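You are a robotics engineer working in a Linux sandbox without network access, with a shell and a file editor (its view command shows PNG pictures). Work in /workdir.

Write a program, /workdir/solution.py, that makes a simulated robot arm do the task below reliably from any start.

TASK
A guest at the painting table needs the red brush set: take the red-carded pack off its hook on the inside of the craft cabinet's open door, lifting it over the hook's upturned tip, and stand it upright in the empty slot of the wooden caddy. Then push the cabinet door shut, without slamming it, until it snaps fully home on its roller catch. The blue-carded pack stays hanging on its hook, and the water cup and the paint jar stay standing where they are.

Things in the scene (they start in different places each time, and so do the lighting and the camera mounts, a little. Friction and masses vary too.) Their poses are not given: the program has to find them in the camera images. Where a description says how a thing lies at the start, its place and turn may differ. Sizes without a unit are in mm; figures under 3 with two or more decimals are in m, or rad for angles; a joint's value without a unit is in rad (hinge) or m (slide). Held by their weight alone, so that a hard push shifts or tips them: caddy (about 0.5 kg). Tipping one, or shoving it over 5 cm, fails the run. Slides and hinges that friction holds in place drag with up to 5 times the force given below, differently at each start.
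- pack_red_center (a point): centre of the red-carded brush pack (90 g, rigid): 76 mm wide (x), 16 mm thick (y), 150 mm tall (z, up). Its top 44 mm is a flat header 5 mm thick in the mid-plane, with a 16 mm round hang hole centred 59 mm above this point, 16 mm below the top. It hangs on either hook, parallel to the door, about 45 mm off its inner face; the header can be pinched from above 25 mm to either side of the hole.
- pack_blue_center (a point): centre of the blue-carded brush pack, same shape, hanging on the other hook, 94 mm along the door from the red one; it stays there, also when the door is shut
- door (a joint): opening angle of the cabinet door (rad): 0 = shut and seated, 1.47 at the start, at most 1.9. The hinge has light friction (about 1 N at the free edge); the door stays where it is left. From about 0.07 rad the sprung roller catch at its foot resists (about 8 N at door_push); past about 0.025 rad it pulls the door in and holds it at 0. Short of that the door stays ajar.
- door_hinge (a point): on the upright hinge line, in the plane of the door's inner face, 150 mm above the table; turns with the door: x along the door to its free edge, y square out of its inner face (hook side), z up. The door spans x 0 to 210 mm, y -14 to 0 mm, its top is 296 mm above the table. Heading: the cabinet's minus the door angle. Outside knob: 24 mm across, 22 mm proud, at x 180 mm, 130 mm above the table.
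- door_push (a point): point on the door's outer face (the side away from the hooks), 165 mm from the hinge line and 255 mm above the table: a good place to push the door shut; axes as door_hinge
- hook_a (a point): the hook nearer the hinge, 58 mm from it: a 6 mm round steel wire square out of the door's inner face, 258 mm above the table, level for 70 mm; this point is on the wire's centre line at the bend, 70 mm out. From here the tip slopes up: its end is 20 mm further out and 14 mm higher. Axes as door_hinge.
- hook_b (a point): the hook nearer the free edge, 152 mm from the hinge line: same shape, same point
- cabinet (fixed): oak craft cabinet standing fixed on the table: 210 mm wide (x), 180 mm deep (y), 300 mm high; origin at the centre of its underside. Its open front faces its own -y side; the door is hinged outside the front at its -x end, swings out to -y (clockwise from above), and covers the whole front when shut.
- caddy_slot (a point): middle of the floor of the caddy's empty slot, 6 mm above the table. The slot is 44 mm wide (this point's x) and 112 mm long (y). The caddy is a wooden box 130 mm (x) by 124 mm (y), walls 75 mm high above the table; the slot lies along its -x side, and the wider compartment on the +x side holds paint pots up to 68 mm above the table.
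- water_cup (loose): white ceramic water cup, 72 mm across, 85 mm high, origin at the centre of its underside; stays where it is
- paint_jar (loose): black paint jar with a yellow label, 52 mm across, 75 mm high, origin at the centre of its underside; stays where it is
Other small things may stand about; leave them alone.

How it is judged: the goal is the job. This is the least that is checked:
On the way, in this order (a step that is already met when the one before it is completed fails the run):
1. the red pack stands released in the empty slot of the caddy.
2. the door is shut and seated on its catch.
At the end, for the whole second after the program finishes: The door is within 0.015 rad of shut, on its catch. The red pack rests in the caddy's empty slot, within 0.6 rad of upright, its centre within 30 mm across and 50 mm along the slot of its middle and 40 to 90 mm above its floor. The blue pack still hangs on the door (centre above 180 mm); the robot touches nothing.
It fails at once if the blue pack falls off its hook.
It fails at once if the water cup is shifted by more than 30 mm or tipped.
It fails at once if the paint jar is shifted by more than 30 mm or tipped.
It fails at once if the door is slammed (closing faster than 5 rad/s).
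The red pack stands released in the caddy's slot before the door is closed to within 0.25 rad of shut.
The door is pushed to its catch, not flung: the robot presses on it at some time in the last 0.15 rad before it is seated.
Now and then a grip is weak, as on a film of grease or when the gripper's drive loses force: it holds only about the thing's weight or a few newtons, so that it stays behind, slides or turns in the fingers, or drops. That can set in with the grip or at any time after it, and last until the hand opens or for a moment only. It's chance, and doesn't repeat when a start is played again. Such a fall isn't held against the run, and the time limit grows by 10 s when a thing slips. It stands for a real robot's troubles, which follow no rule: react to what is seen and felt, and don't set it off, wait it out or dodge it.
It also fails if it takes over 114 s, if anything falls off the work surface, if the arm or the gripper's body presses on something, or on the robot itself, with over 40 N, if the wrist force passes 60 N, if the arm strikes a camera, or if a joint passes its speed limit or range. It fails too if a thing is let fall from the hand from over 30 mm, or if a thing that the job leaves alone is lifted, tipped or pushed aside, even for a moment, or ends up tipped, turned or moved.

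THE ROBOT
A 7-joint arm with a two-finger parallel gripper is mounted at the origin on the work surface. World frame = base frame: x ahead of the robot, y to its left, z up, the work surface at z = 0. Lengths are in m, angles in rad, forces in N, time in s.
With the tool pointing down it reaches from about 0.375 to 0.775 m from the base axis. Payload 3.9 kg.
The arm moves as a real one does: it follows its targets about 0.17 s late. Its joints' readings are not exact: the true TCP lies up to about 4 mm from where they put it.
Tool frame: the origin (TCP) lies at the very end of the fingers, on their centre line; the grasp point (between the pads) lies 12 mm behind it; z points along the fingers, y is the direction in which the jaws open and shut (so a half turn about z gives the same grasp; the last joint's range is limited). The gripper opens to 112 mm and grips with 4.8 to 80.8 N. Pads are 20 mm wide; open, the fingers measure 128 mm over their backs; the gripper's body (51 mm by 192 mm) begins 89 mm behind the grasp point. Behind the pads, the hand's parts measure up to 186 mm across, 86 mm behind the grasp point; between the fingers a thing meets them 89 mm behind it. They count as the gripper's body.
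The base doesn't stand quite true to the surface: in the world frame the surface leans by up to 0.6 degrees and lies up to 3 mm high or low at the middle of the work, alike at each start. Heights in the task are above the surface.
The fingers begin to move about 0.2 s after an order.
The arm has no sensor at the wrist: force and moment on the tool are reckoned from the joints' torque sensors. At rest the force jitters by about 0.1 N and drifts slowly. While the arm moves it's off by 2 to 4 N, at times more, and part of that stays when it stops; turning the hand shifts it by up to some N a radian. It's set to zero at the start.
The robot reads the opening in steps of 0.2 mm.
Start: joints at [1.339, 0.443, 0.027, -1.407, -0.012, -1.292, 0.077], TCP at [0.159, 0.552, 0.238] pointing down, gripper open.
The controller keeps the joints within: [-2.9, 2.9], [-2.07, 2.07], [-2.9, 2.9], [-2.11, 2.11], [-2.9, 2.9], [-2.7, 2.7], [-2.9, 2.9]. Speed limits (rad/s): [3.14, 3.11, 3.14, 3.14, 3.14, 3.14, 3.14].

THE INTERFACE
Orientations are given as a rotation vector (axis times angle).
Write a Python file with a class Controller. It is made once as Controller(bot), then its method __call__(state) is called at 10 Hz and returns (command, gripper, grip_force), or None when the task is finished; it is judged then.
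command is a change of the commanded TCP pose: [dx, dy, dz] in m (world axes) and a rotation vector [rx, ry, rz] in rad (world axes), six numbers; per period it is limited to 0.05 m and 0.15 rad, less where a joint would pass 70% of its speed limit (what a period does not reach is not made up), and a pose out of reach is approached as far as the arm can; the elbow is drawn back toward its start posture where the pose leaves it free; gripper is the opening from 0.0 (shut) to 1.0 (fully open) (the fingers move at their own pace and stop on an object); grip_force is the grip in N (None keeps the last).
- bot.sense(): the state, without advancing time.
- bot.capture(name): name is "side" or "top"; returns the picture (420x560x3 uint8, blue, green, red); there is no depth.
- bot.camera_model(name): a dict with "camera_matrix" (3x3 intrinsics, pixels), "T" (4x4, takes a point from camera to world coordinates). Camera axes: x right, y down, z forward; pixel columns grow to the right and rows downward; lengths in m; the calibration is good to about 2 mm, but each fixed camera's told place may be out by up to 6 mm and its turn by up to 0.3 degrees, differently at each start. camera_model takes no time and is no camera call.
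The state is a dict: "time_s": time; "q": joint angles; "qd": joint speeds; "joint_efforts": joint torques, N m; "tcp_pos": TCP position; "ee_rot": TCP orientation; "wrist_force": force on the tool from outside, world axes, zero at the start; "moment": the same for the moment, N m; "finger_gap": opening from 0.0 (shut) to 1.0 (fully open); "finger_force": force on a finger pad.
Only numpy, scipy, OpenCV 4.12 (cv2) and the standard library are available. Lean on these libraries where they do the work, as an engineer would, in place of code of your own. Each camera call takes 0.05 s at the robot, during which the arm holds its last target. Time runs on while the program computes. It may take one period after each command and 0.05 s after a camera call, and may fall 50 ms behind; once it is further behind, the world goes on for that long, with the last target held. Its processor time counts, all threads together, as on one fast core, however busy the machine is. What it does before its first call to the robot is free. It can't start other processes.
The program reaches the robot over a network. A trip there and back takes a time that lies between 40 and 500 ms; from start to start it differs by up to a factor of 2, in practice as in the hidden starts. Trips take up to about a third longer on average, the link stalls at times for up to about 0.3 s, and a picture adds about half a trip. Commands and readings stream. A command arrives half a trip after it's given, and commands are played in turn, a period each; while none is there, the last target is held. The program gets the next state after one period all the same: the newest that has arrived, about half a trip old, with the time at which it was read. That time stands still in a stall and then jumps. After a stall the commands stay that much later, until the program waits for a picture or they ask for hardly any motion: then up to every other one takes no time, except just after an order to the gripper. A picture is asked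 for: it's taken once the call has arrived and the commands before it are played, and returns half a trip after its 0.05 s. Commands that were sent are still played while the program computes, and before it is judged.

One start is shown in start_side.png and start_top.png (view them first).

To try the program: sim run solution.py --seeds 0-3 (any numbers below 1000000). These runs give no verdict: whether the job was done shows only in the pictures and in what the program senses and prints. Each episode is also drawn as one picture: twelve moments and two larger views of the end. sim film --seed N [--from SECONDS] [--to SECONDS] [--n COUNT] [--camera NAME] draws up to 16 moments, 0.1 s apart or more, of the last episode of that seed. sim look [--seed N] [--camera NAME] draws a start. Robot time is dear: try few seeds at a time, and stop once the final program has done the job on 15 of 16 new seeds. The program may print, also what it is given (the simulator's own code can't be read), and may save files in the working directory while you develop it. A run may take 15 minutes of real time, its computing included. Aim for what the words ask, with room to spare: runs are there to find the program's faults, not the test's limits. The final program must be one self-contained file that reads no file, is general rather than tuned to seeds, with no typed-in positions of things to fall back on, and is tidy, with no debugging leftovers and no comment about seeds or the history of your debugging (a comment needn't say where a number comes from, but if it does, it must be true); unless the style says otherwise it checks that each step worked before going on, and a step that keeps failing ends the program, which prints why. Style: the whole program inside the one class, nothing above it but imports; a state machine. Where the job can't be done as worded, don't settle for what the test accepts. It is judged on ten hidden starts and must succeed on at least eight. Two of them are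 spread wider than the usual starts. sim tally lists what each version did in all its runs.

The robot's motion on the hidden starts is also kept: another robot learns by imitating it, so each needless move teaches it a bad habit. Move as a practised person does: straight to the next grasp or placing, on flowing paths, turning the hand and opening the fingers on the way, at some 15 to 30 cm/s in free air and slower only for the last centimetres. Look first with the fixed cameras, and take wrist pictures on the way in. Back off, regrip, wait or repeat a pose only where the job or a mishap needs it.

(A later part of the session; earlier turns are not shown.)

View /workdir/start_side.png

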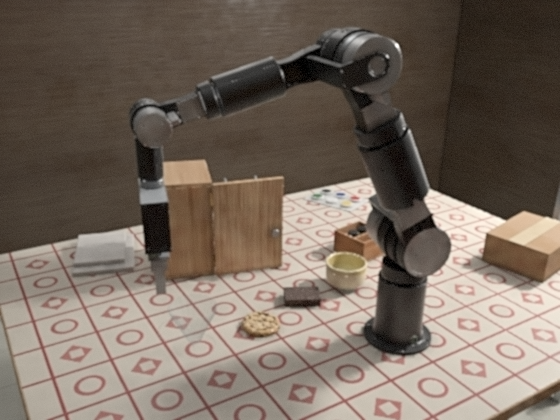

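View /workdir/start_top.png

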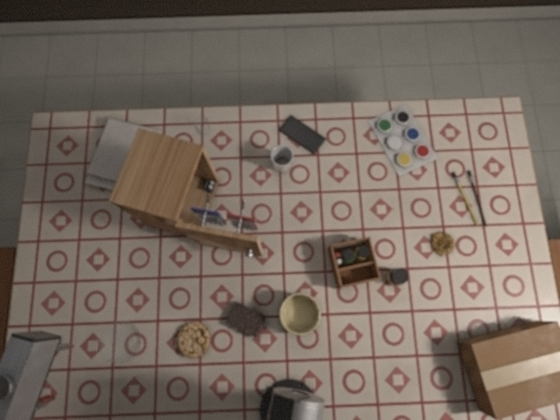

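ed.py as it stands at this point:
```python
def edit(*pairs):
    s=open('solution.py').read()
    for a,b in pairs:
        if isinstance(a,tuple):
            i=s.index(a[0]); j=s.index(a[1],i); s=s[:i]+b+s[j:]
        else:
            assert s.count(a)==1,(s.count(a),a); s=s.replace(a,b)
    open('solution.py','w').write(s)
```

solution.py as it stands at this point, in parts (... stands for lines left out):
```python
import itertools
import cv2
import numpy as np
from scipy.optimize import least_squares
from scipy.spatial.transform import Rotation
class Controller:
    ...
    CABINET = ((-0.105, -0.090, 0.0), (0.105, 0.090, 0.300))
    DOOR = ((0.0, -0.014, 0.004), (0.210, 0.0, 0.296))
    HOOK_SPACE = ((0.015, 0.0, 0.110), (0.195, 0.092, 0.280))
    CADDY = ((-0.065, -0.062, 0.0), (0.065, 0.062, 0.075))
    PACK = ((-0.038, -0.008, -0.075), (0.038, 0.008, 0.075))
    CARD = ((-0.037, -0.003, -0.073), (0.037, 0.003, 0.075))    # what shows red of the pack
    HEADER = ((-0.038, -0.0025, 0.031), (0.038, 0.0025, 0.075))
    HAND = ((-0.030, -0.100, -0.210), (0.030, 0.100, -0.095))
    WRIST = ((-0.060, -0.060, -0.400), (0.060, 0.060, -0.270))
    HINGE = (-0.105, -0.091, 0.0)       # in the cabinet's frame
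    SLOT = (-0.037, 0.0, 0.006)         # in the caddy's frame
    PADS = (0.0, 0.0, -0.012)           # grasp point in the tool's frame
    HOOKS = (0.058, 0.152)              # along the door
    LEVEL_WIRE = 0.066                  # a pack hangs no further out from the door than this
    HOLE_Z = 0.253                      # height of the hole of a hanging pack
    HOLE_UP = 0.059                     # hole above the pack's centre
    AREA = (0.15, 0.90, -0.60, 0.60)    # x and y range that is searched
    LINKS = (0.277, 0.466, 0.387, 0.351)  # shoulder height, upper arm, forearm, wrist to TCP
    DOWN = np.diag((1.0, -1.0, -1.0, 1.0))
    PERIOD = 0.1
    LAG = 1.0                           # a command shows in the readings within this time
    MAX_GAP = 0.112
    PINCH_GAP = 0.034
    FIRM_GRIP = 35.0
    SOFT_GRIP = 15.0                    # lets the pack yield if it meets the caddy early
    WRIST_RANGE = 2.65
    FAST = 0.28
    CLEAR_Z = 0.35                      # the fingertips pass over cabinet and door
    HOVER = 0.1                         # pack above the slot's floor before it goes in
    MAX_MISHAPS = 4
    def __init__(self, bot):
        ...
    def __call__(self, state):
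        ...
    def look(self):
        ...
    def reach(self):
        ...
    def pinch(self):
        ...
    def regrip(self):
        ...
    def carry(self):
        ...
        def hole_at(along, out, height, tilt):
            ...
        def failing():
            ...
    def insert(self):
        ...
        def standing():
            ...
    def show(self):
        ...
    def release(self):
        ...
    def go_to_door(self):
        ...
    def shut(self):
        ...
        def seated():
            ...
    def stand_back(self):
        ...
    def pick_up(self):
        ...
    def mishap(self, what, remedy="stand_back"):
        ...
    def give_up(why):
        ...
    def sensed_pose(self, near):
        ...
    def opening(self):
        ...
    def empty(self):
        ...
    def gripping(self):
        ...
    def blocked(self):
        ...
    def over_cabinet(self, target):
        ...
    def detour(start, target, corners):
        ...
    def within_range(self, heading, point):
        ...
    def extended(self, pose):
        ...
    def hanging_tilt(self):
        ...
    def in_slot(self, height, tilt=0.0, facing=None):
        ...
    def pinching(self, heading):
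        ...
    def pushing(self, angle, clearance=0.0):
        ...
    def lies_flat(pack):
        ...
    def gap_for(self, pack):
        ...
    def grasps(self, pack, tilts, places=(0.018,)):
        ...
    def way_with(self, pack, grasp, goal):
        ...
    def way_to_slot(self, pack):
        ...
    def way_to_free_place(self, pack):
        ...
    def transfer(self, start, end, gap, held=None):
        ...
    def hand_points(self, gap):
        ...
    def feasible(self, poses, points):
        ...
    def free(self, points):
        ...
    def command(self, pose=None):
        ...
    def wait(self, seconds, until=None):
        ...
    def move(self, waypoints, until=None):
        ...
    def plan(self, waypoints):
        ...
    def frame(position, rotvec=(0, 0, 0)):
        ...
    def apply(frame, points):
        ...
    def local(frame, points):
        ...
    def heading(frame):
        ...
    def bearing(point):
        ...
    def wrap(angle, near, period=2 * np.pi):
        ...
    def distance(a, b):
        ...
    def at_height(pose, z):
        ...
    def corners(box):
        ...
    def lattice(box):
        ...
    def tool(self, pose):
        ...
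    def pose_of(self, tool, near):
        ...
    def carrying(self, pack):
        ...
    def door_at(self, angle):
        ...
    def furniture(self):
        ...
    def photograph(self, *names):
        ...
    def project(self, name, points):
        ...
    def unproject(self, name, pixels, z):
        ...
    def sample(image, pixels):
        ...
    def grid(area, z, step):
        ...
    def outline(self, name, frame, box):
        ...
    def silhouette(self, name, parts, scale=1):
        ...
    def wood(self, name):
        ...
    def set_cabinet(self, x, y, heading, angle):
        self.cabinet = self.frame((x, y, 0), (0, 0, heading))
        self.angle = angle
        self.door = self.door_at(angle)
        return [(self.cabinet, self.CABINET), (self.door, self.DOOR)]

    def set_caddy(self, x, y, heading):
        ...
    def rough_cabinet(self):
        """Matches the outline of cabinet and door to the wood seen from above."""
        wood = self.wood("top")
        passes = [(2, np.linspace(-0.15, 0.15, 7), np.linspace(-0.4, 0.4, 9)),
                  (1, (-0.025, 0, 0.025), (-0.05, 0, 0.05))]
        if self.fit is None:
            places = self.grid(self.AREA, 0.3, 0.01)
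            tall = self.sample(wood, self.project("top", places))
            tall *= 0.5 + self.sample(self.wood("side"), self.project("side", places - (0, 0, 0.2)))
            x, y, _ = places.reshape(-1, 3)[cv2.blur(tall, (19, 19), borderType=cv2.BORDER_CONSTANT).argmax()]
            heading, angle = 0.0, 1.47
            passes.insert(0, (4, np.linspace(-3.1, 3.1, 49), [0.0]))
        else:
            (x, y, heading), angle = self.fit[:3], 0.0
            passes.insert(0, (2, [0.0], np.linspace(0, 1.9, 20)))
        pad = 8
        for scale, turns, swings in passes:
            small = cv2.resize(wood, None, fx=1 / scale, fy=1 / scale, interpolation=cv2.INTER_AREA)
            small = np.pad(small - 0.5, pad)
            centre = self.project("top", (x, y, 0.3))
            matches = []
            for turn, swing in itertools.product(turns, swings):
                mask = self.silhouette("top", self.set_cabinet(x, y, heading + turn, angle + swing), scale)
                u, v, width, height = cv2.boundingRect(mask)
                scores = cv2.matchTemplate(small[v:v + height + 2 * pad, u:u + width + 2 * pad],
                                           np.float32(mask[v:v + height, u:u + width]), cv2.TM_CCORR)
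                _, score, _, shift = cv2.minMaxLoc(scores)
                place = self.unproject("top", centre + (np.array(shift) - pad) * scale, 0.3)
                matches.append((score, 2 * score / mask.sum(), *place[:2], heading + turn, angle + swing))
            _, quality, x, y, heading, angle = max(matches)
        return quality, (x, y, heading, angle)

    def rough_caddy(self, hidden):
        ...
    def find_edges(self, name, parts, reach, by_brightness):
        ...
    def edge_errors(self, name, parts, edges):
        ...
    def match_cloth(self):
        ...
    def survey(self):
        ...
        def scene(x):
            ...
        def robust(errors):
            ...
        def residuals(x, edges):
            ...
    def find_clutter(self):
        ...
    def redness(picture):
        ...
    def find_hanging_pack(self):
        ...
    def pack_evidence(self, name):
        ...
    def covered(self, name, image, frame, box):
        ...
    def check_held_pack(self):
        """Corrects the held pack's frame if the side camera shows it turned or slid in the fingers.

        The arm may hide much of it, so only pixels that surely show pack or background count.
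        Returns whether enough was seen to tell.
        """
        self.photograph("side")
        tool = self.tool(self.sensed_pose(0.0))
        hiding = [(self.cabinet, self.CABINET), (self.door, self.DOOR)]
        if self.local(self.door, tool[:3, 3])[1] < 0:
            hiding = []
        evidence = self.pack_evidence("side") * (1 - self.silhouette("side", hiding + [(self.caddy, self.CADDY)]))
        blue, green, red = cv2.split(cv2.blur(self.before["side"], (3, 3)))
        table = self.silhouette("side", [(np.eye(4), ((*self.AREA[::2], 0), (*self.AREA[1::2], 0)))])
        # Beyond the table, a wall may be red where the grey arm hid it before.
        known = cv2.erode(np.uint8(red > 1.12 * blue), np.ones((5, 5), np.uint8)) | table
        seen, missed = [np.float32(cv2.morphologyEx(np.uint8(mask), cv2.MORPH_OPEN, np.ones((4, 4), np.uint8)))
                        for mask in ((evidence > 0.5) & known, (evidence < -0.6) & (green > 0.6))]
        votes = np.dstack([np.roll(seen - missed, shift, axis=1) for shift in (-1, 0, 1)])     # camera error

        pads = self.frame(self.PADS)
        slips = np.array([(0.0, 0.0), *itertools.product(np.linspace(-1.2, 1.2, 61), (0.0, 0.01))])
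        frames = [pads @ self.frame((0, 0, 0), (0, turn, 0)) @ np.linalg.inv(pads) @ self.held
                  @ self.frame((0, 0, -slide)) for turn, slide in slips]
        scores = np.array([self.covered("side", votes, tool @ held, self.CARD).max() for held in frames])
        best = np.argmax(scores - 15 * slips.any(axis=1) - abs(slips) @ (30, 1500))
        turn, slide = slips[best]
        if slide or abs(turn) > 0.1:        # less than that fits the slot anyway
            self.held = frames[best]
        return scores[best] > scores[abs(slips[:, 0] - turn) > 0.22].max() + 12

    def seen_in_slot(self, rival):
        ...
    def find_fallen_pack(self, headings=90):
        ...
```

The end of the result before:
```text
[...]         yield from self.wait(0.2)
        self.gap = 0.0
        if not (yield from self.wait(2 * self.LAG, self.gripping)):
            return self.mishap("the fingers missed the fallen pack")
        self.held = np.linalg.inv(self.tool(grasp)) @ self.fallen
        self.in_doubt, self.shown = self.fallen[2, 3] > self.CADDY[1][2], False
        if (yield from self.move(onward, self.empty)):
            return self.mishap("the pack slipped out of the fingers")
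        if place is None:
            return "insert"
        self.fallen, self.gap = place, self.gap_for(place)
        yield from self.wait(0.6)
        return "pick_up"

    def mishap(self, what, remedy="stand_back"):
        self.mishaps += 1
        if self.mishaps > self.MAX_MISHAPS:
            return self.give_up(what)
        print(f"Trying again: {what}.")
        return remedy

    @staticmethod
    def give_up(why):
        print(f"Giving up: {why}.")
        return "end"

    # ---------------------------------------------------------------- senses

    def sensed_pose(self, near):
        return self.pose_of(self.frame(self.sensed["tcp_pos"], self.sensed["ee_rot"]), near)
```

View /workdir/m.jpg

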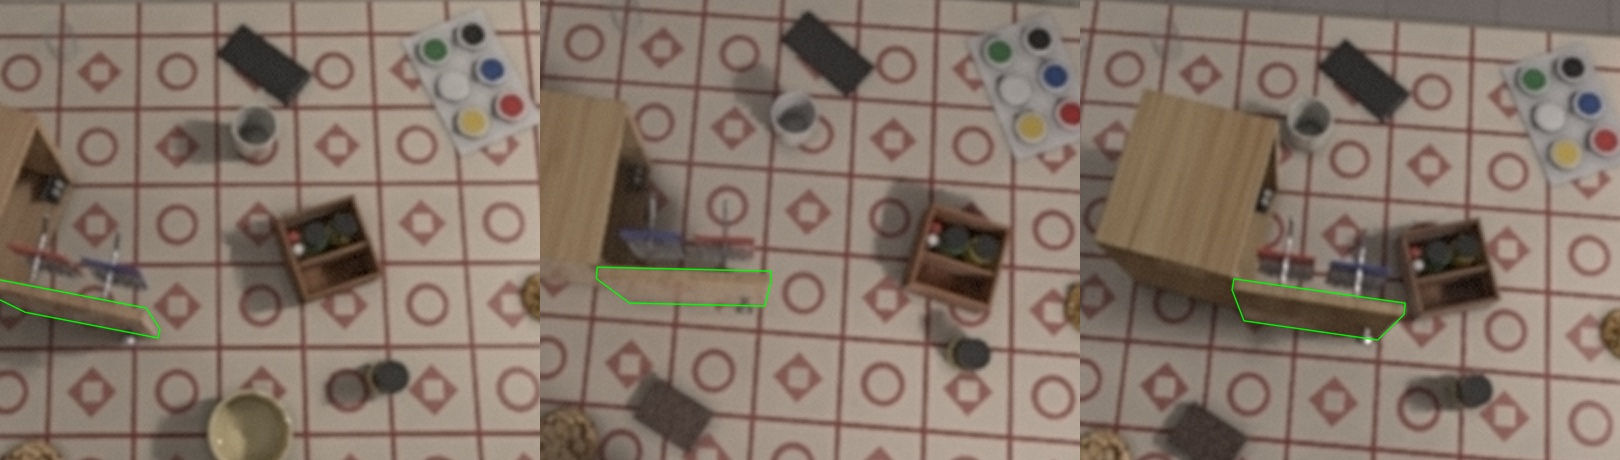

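```bash
cd /workdir; python3 - <<'E'
from ed import edit
edit(("        self.angle = angle\n        self.door = self.door_at(angle)","        self.angle = min(max(angle, 0.0), 1.9)\n        self.door = self.door_at(self.angle)"),
("*place[:2], heading + turn, angle + swing))","*place[:2], heading + turn, self.angle))"),
("        if slide or abs(turn) > 0.1:        # less than that fits the slot anyway","        if slide or abs(turn) > (0.1 if self.in_doubt else 0.14):       # a slight turn still fits the slot"))
E
cat > ends.py <<'E'
import re,cv2,numpy as np
ims=[]
for s,p in re.findall(r'seed (\d+) drawn, picture: (\S+)',open('final.txt').read()):
    im=cv2.imread(p)[675:]; a=np.hstack([im[110:340,130:470],im[130:340,740:1040].repeat(1,0)[np.minimum(np.arange(230),209)]]); a=cv2.resize(a,None,fx=1.5,fy=1.5,interpolation=cv2.INTER_CUBIC); cv2.putText(a,s,(5,25),0,.8,(0,255,0),2); ims.append(a)
print(len(ims)); ims+=[ims[0]*0]*(len(ims)%2)
cv2.imwrite('m.jpg',np.vstack([np.hstack(ims[i:i+2]) for i in range(0,len(ims),2)]))
E
sim run solution.py --seeds 100-107 --film > final.txt; grep -v drawn final.txt | sed 's/(forces smoothed.*limit)//'; python3 ends.py
```

View /workdir/m.jpg

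```text
seed 100: ran (21.98 s, 0.5 s of it while the program computed)
  peaks : {'wrist_N': 17.71, 'joint_speed': 0.36}
seed 101: ran (19.01 s, 0.52 s of it while the program computed)
  peaks : {'wrist_N': 20.82, 'joint_speed': 0.32}
seed 102: ran (20.23 s, 0.52 s of it while the program computed)
  peaks : {'wrist_N': 16.46, 'joint_speed': 0.48}
seed 103: ran (20.27 s, 0.51 s of it while the program computed)
  peaks : {'wrist_N': 28.5, 'joint_speed': 0.28}
seed 104: ran (21.01 s, 0.53 s of it while the program computed)
  peaks : {'wrist_N': 21.45, 'joint_speed': 0.33}
seed 105: ran (19.83 s, 0.53 s of it while the program computed)
  peaks : {'wrist_N': 11.96, 'joint_speed': 0.31}
seed 106: ran (20.06 s, 0.57 s of it while the program computed)
  peaks : {'wrist_N': 28.4, 'joint_speed': 0.33}
seed 107: ran (20.31 s, 0.51 s of it while the program computed)
  peaks : {'wrist_N': 27.33, 'joint_speed': 0.29}
8 run
8
```

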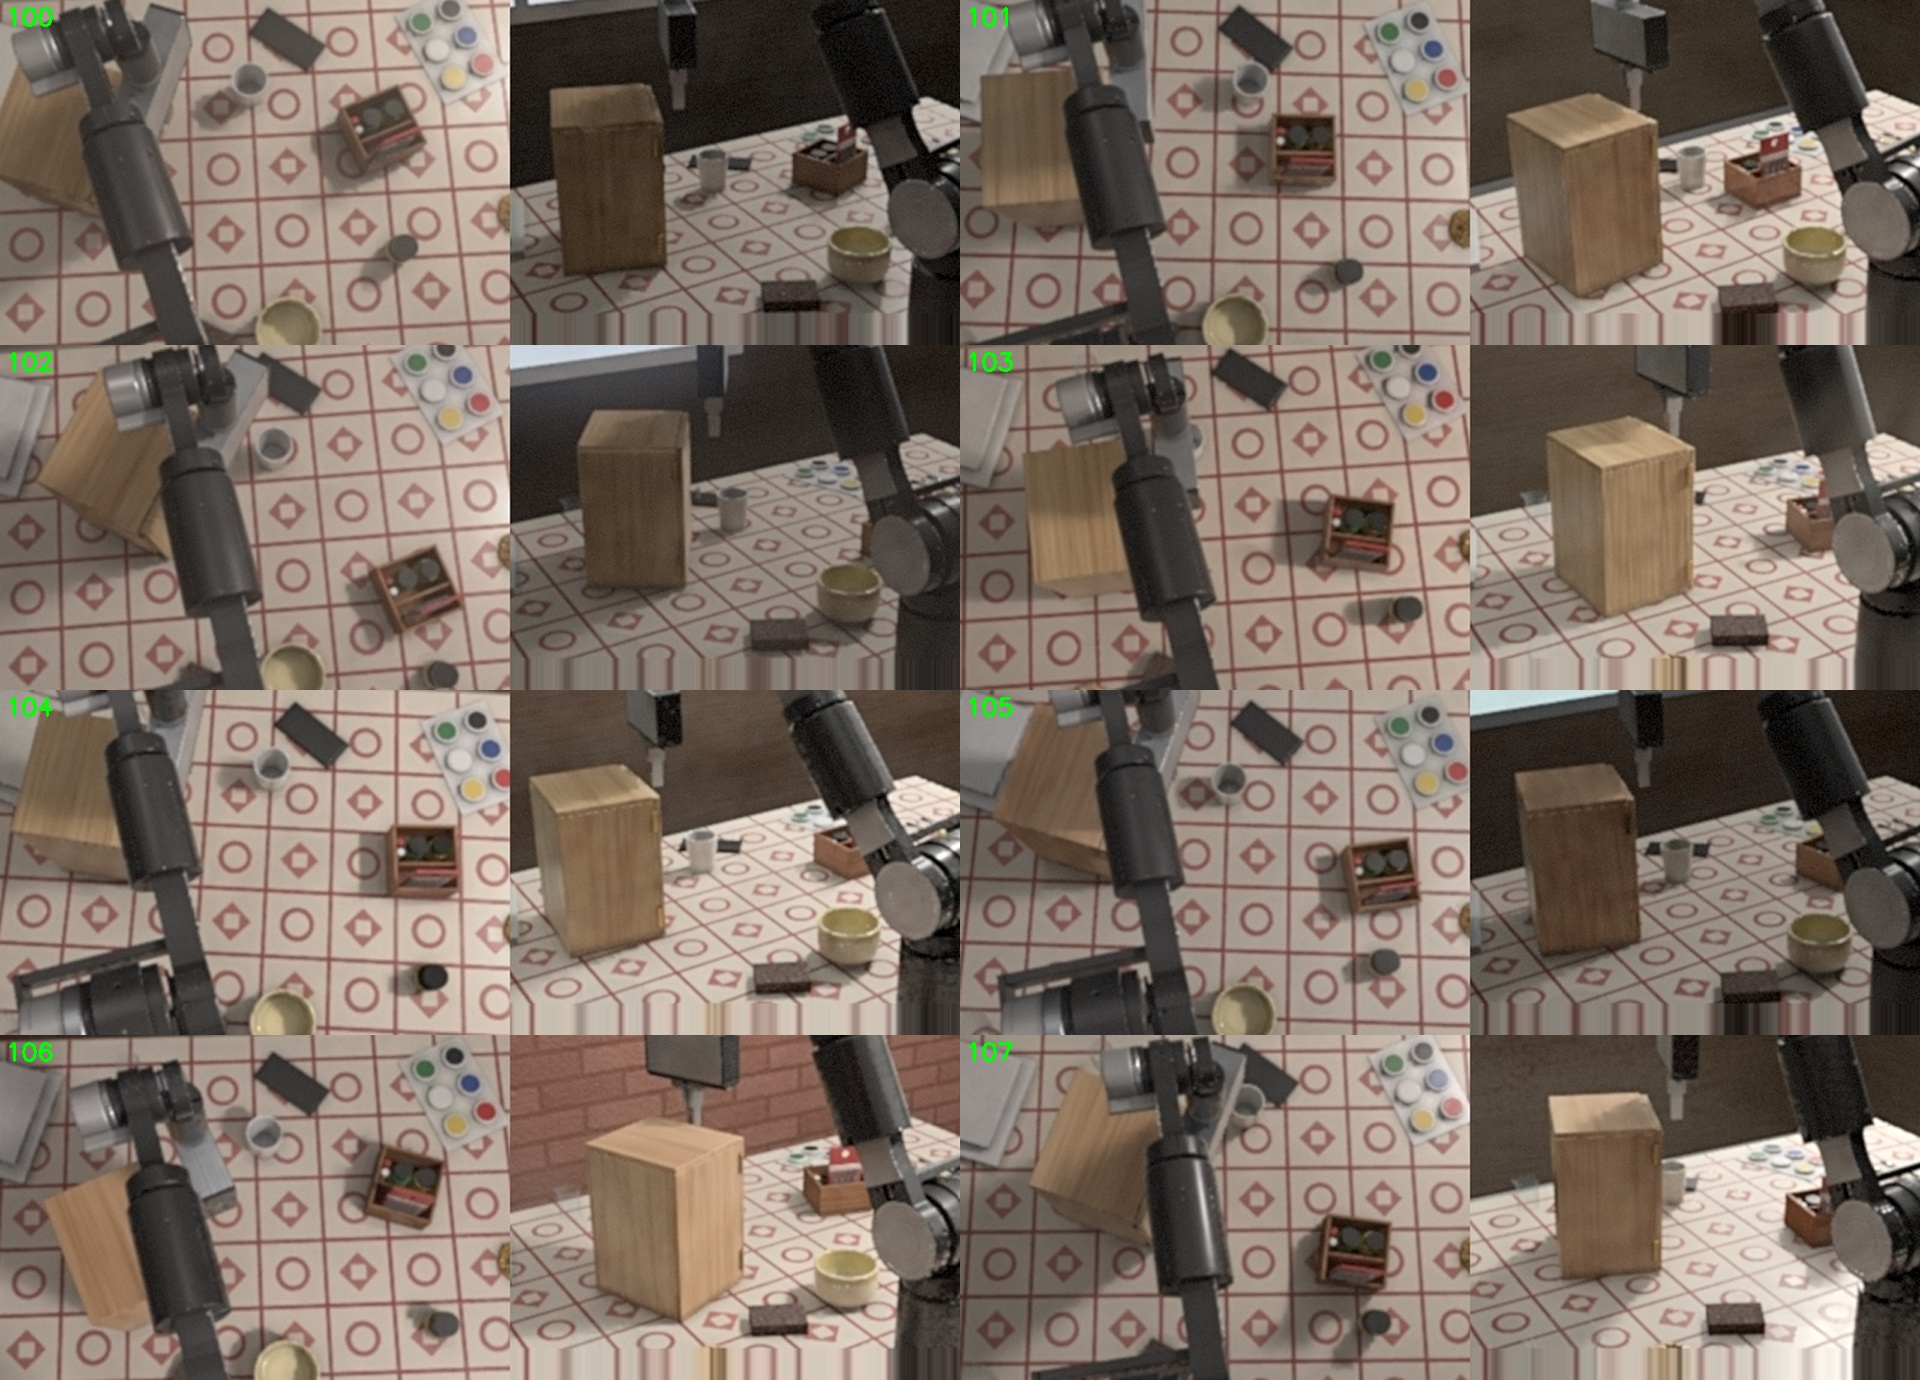

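```bash
cd /workdir; sim run solution.py --seeds 108-115 --film > final.txt; grep -v drawn final.txt | sed 's/(forces smoothed.*limit)//'; python3 ends.py; sim tally | tail -8; sed -n 1,60p solution.py; grep -n -i -E "seed|debug|open\(|print" solution.py; sim film --seed 106 --from 14 --to 18 --n 12 --camera top; python3 -c "
import cv2,glob,os; cv2.imwrite('f.jpg',cv2.imread(max(glob.glob('pics/*'),key=os.path.getmtime)))"
```

View /workdir/m.jpg

View /workdir/f.jpg

```text
seed 108: ran (23.99 s, 0.53 s of it while the program computed)
  peaks : {'wrist_N': 23.45, 'joint_speed': 0.33}
  printed:
    Trying again: the grip on the header weakened.
seed 109: ran (21.01 s, 0.53 s of it while the program computed)
  peaks : {'wrist_N': 16.94, 'joint_speed': 0.28}
seed 110: ran (18.88 s, 0.51 s of it while the program computed)
  peaks : {'wrist_N': 21.42, 'joint_speed': 0.3}
seed 111: ran (21.52 s, 0.52 s of it while the program computed)
  peaks : {'wrist_N': 17.6, 'joint_speed': 0.41}
seed 112: ran (20.92 s, 0.52 s of it while the program computed)
  peaks : {'wrist_N': 18.36, 'joint_speed': 0.27}
  printed:
    Trying again: the grip on the header weakened.
seed 113: ran (19.36 s, 0.51 s of it while the program computed)
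  peaks : {'wrist_N': 31.95, 'joint_speed': 0.34}
seed 114: ran (21.36 s, 0.47 s of it while the program computed)
  peaks : {'wrist_N': 20.36, 'joint_speed': 0.27}
seed 115: ran (19.56 s, 0.55 s of it while the program computed)
  peaks : {'wrist_N': 30.36, 'joint_speed': 0.37}
8 run
8
version 10, dev.py: 1 runs, on seeds 13; peak wrist force 23 N, highest fall 104 mm, largest shift of a thing to be left alone 0 mm
version 11, dev.py: 4 runs, on seeds 17-20; peak wrist force 14 N, highest fall 0 mm, largest shift of a thing to be left alone 0 mm
version 12, dev.py: 4 runs, on seeds 18-21; peak wrist force 35 N, highest fall 40 mm, largest shift of a thing to be left alone 0 mm
version 13, dev.py: 4 runs, on seeds 10-11,21-22; peak wrist force 31 N, highest fall 0 mm, largest shift of a thing to be left alone 0 mm
version 14, dev.py: 2 runs, on seeds 23-24; peak wrist force 29 N, highest fall 2 mm, largest shift of a thing to be left alone 0 mm
version 15, dev.py: 4 runs, on seeds 25-28; peak wrist force 24 N, highest fall 83 mm, largest shift of a thing to be left alone 0 mm
version 16, dev.py: 3 runs, on seeds 29-31; peak wrist force 29 N, highest fall 2 mm, largest shift of a thing to be left alone 0 mm
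version 17, solution.py as it stands: 16 runs, on seeds 100-115; peak wrist force 32 N, highest fall 0 mm, largest shift of a thing to be left alone 0 mm
import itertools

import cv2
import numpy as np
from scipy.optimize import least_squares
from scipy.spatial.transform import Rotation


class Controller:
    """Moves the red brush pack from its hook to the caddy, then shuts the cabinet door.

    A state machine: each state is a generator that yields one command per period and
    returns the name of the next state.

        look > reach > pinch > carry > insert > release > go_to_door > shut > end
        weak grip at the hook:  regrip > pinch
        pack may have turned:   show > insert
        other mishaps:          stand_back > look > reach, pick_up or go_to_door

    A frame is a 4x4 transform into the world. A pose of the hand is (x, y, z, heading,
    lean, swing), where lean and swing tilt it from pointing down, swing about the jaws' axis.
    """

    # Boxes are (low corner, high corner) in the thing's own frame.
    CABINET = ((-0.105, -0.090, 0.0), (0.105, 0.090, 0.300))
    DOOR = ((0.0, -0.014, 0.004), (0.210, 0.0, 0.296))
    HOOK_SPACE = ((0.015, 0.0, 0.110), (0.195, 0.092, 0.280))
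    CADDY = ((-0.065, -0.062, 0.0), (0.065, 0.062, 0.075))
    PACK = ((-0.038, -0.008, -0.075), (0.038, 0.008, 0.075))
    CARD = ((-0.037, -0.003, -0.073), (0.037, 0.003, 0.075))    # what shows red of the pack
    HEADER = ((-0.038, -0.0025, 0.031), (0.038, 0.0025, 0.075))
    HAND = ((-0.030, -0.100, -0.210), (0.030, 0.100, -0.095))
    WRIST = ((-0.060, -0.060, -0.400), (0.060, 0.060, -0.270))
    HINGE = (-0.105, -0.091, 0.0)       # in the cabinet's frame
    SLOT = (-0.037, 0.0, 0.006)         # in the caddy's frame
    PADS = (0.0, 0.0, -0.012)           # grasp point in the tool's frame
    HOOKS = (0.058, 0.152)              # along the door
    LEVEL_WIRE = 0.066                  # a pack hangs no further out from the door than this
    HOLE_Z = 0.253                      # height of the hole of a hanging pack
    HOLE_UP = 0.059                     # hole above the pack's centre
    AREA = (0.15, 0.90, -0.60, 0.60)    # x and y range that is searched
    LINKS = (0.277, 0.466, 0.387, 0.351)  # shoulder height, upper arm, forearm, wrist to TCP
    DOWN = np.diag((1.0, -1.0, -1.0, 1.0))

    PERIOD = 0.1
    LAG = 1.0                           # a command shows in the readings within this time
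    MAX_GAP = 0.112
    PINCH_GAP = 0.034
    FIRM_GRIP = 35.0
    SOFT_GRIP = 15.0                    # lets the pack yield if it meets the caddy early
    WRIST_RANGE = 2.65
    FAST = 0.28
    CLEAR_Z = 0.35                      # the fingertips pass over cabinet and door
    HOVER = 0.1                         # pack above the slot's floor before it goes in
    MAX_MISHAPS = 4

    def __init__(self, bot):
        cv2.setNumThreads(1)
        self.bot = bot
        models = {name: bot.camera_model(name) for name in ("top", "side")}
323:        print(f"Trying again: {what}.")
328:        print(f"Giving up: {why}.")
picture: /workdir/pics/part_1_106.png
```

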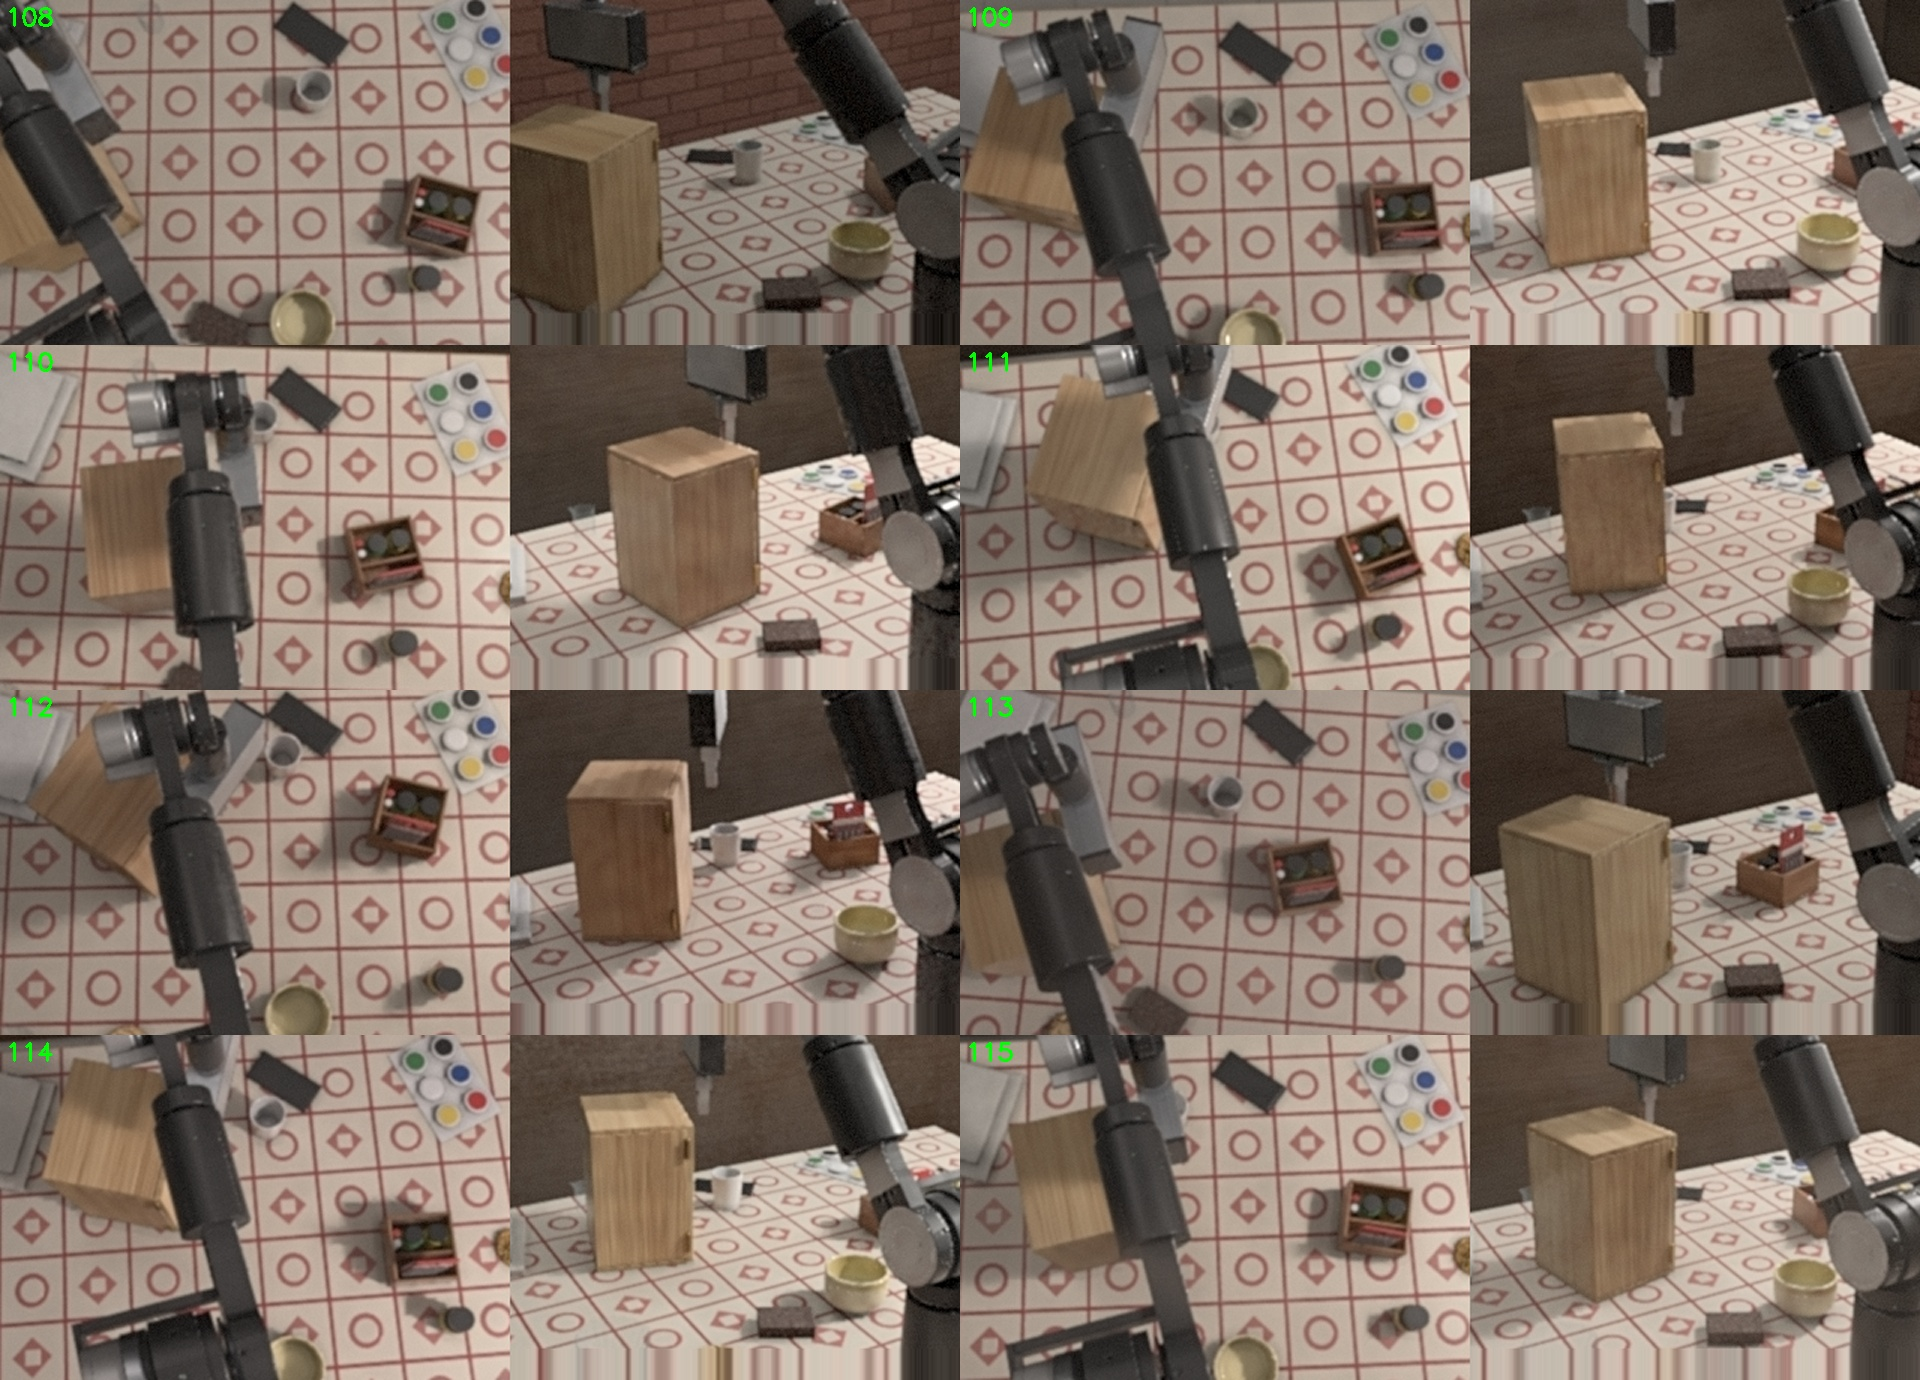

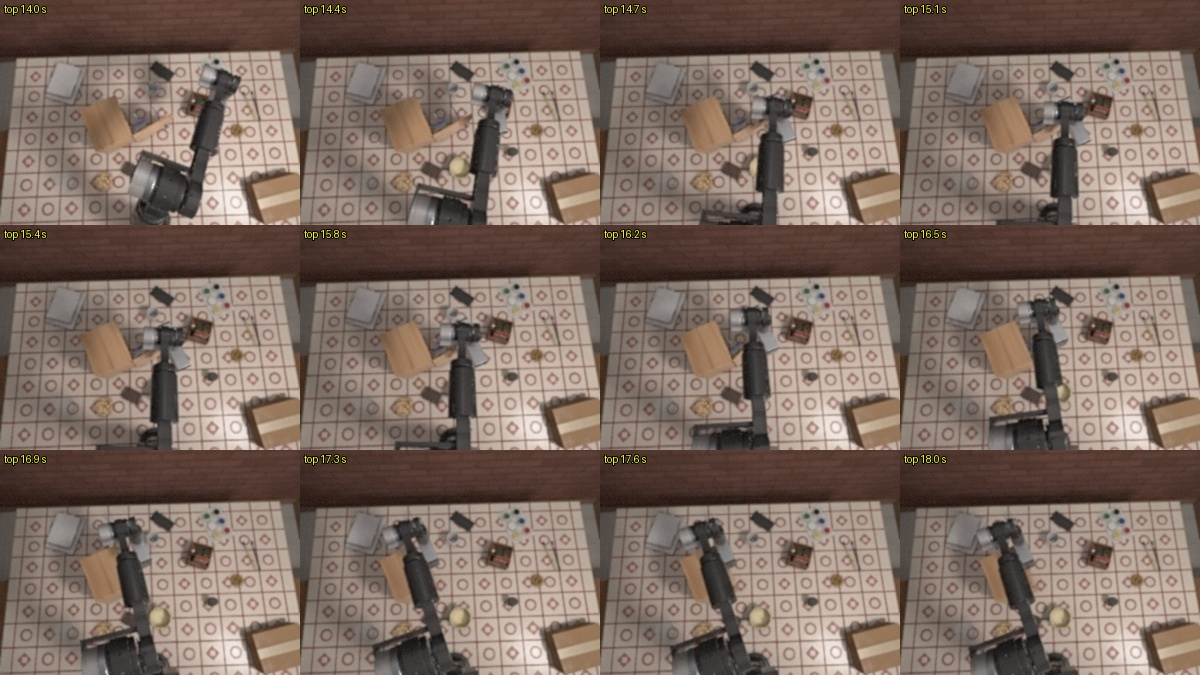

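```bash
cd /workdir; sim tally | head -10
```

```text
versions 1-5: 36 runs
version 6, dev.py: 8 runs, on seeds 5-12; peak wrist force 28 N, highest fall 0 mm, largest shift of a thing to be left alone 0 mm
version 7, dev.py: 4 runs, on seeds 13-16; peak wrist force 26 N, highest fall 88 mm, largest shift of a thing to be left alone 0 mm
version 8, dev.py: 3 runs, on seeds 13-15; peak wrist force 20 N, highest fall 108 mm, largest shift of a thing to be left alone 0 mm
version 9, dev.py: 1 runs, on seeds 17; peak wrist force 36 N, highest fall 7 mm, largest shift of a thing to be left alone 0 mm
version 10, dev.py: 1 runs, on seeds 13; peak wrist force 23 N, highest fall 104 mm, largest shift of a thing to be left alone 0 mm
version 11, dev.py: 4 runs, on seeds 17-20; peak wrist force 14 N, highest fall 0 mm, largest shift of a thing to be left alone 0 mm
version 12, dev.py: 4 runs, on seeds 18-21; peak wrist force 35 N, highest fall 40 mm, largest shift of a thing to be left alone 0 mm
version 13, dev.py: 4 runs, on seeds 10-11,21-22; peak wrist force 31 N, highest fall 0 mm, largest shift of a thing to be left alone 0 mm
version 14, dev.py: 2 runs, on seeds 23-24; peak wrist force 29 N, highest fall 2 mm, largest shift of a thing to be left alone 0 mm
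```

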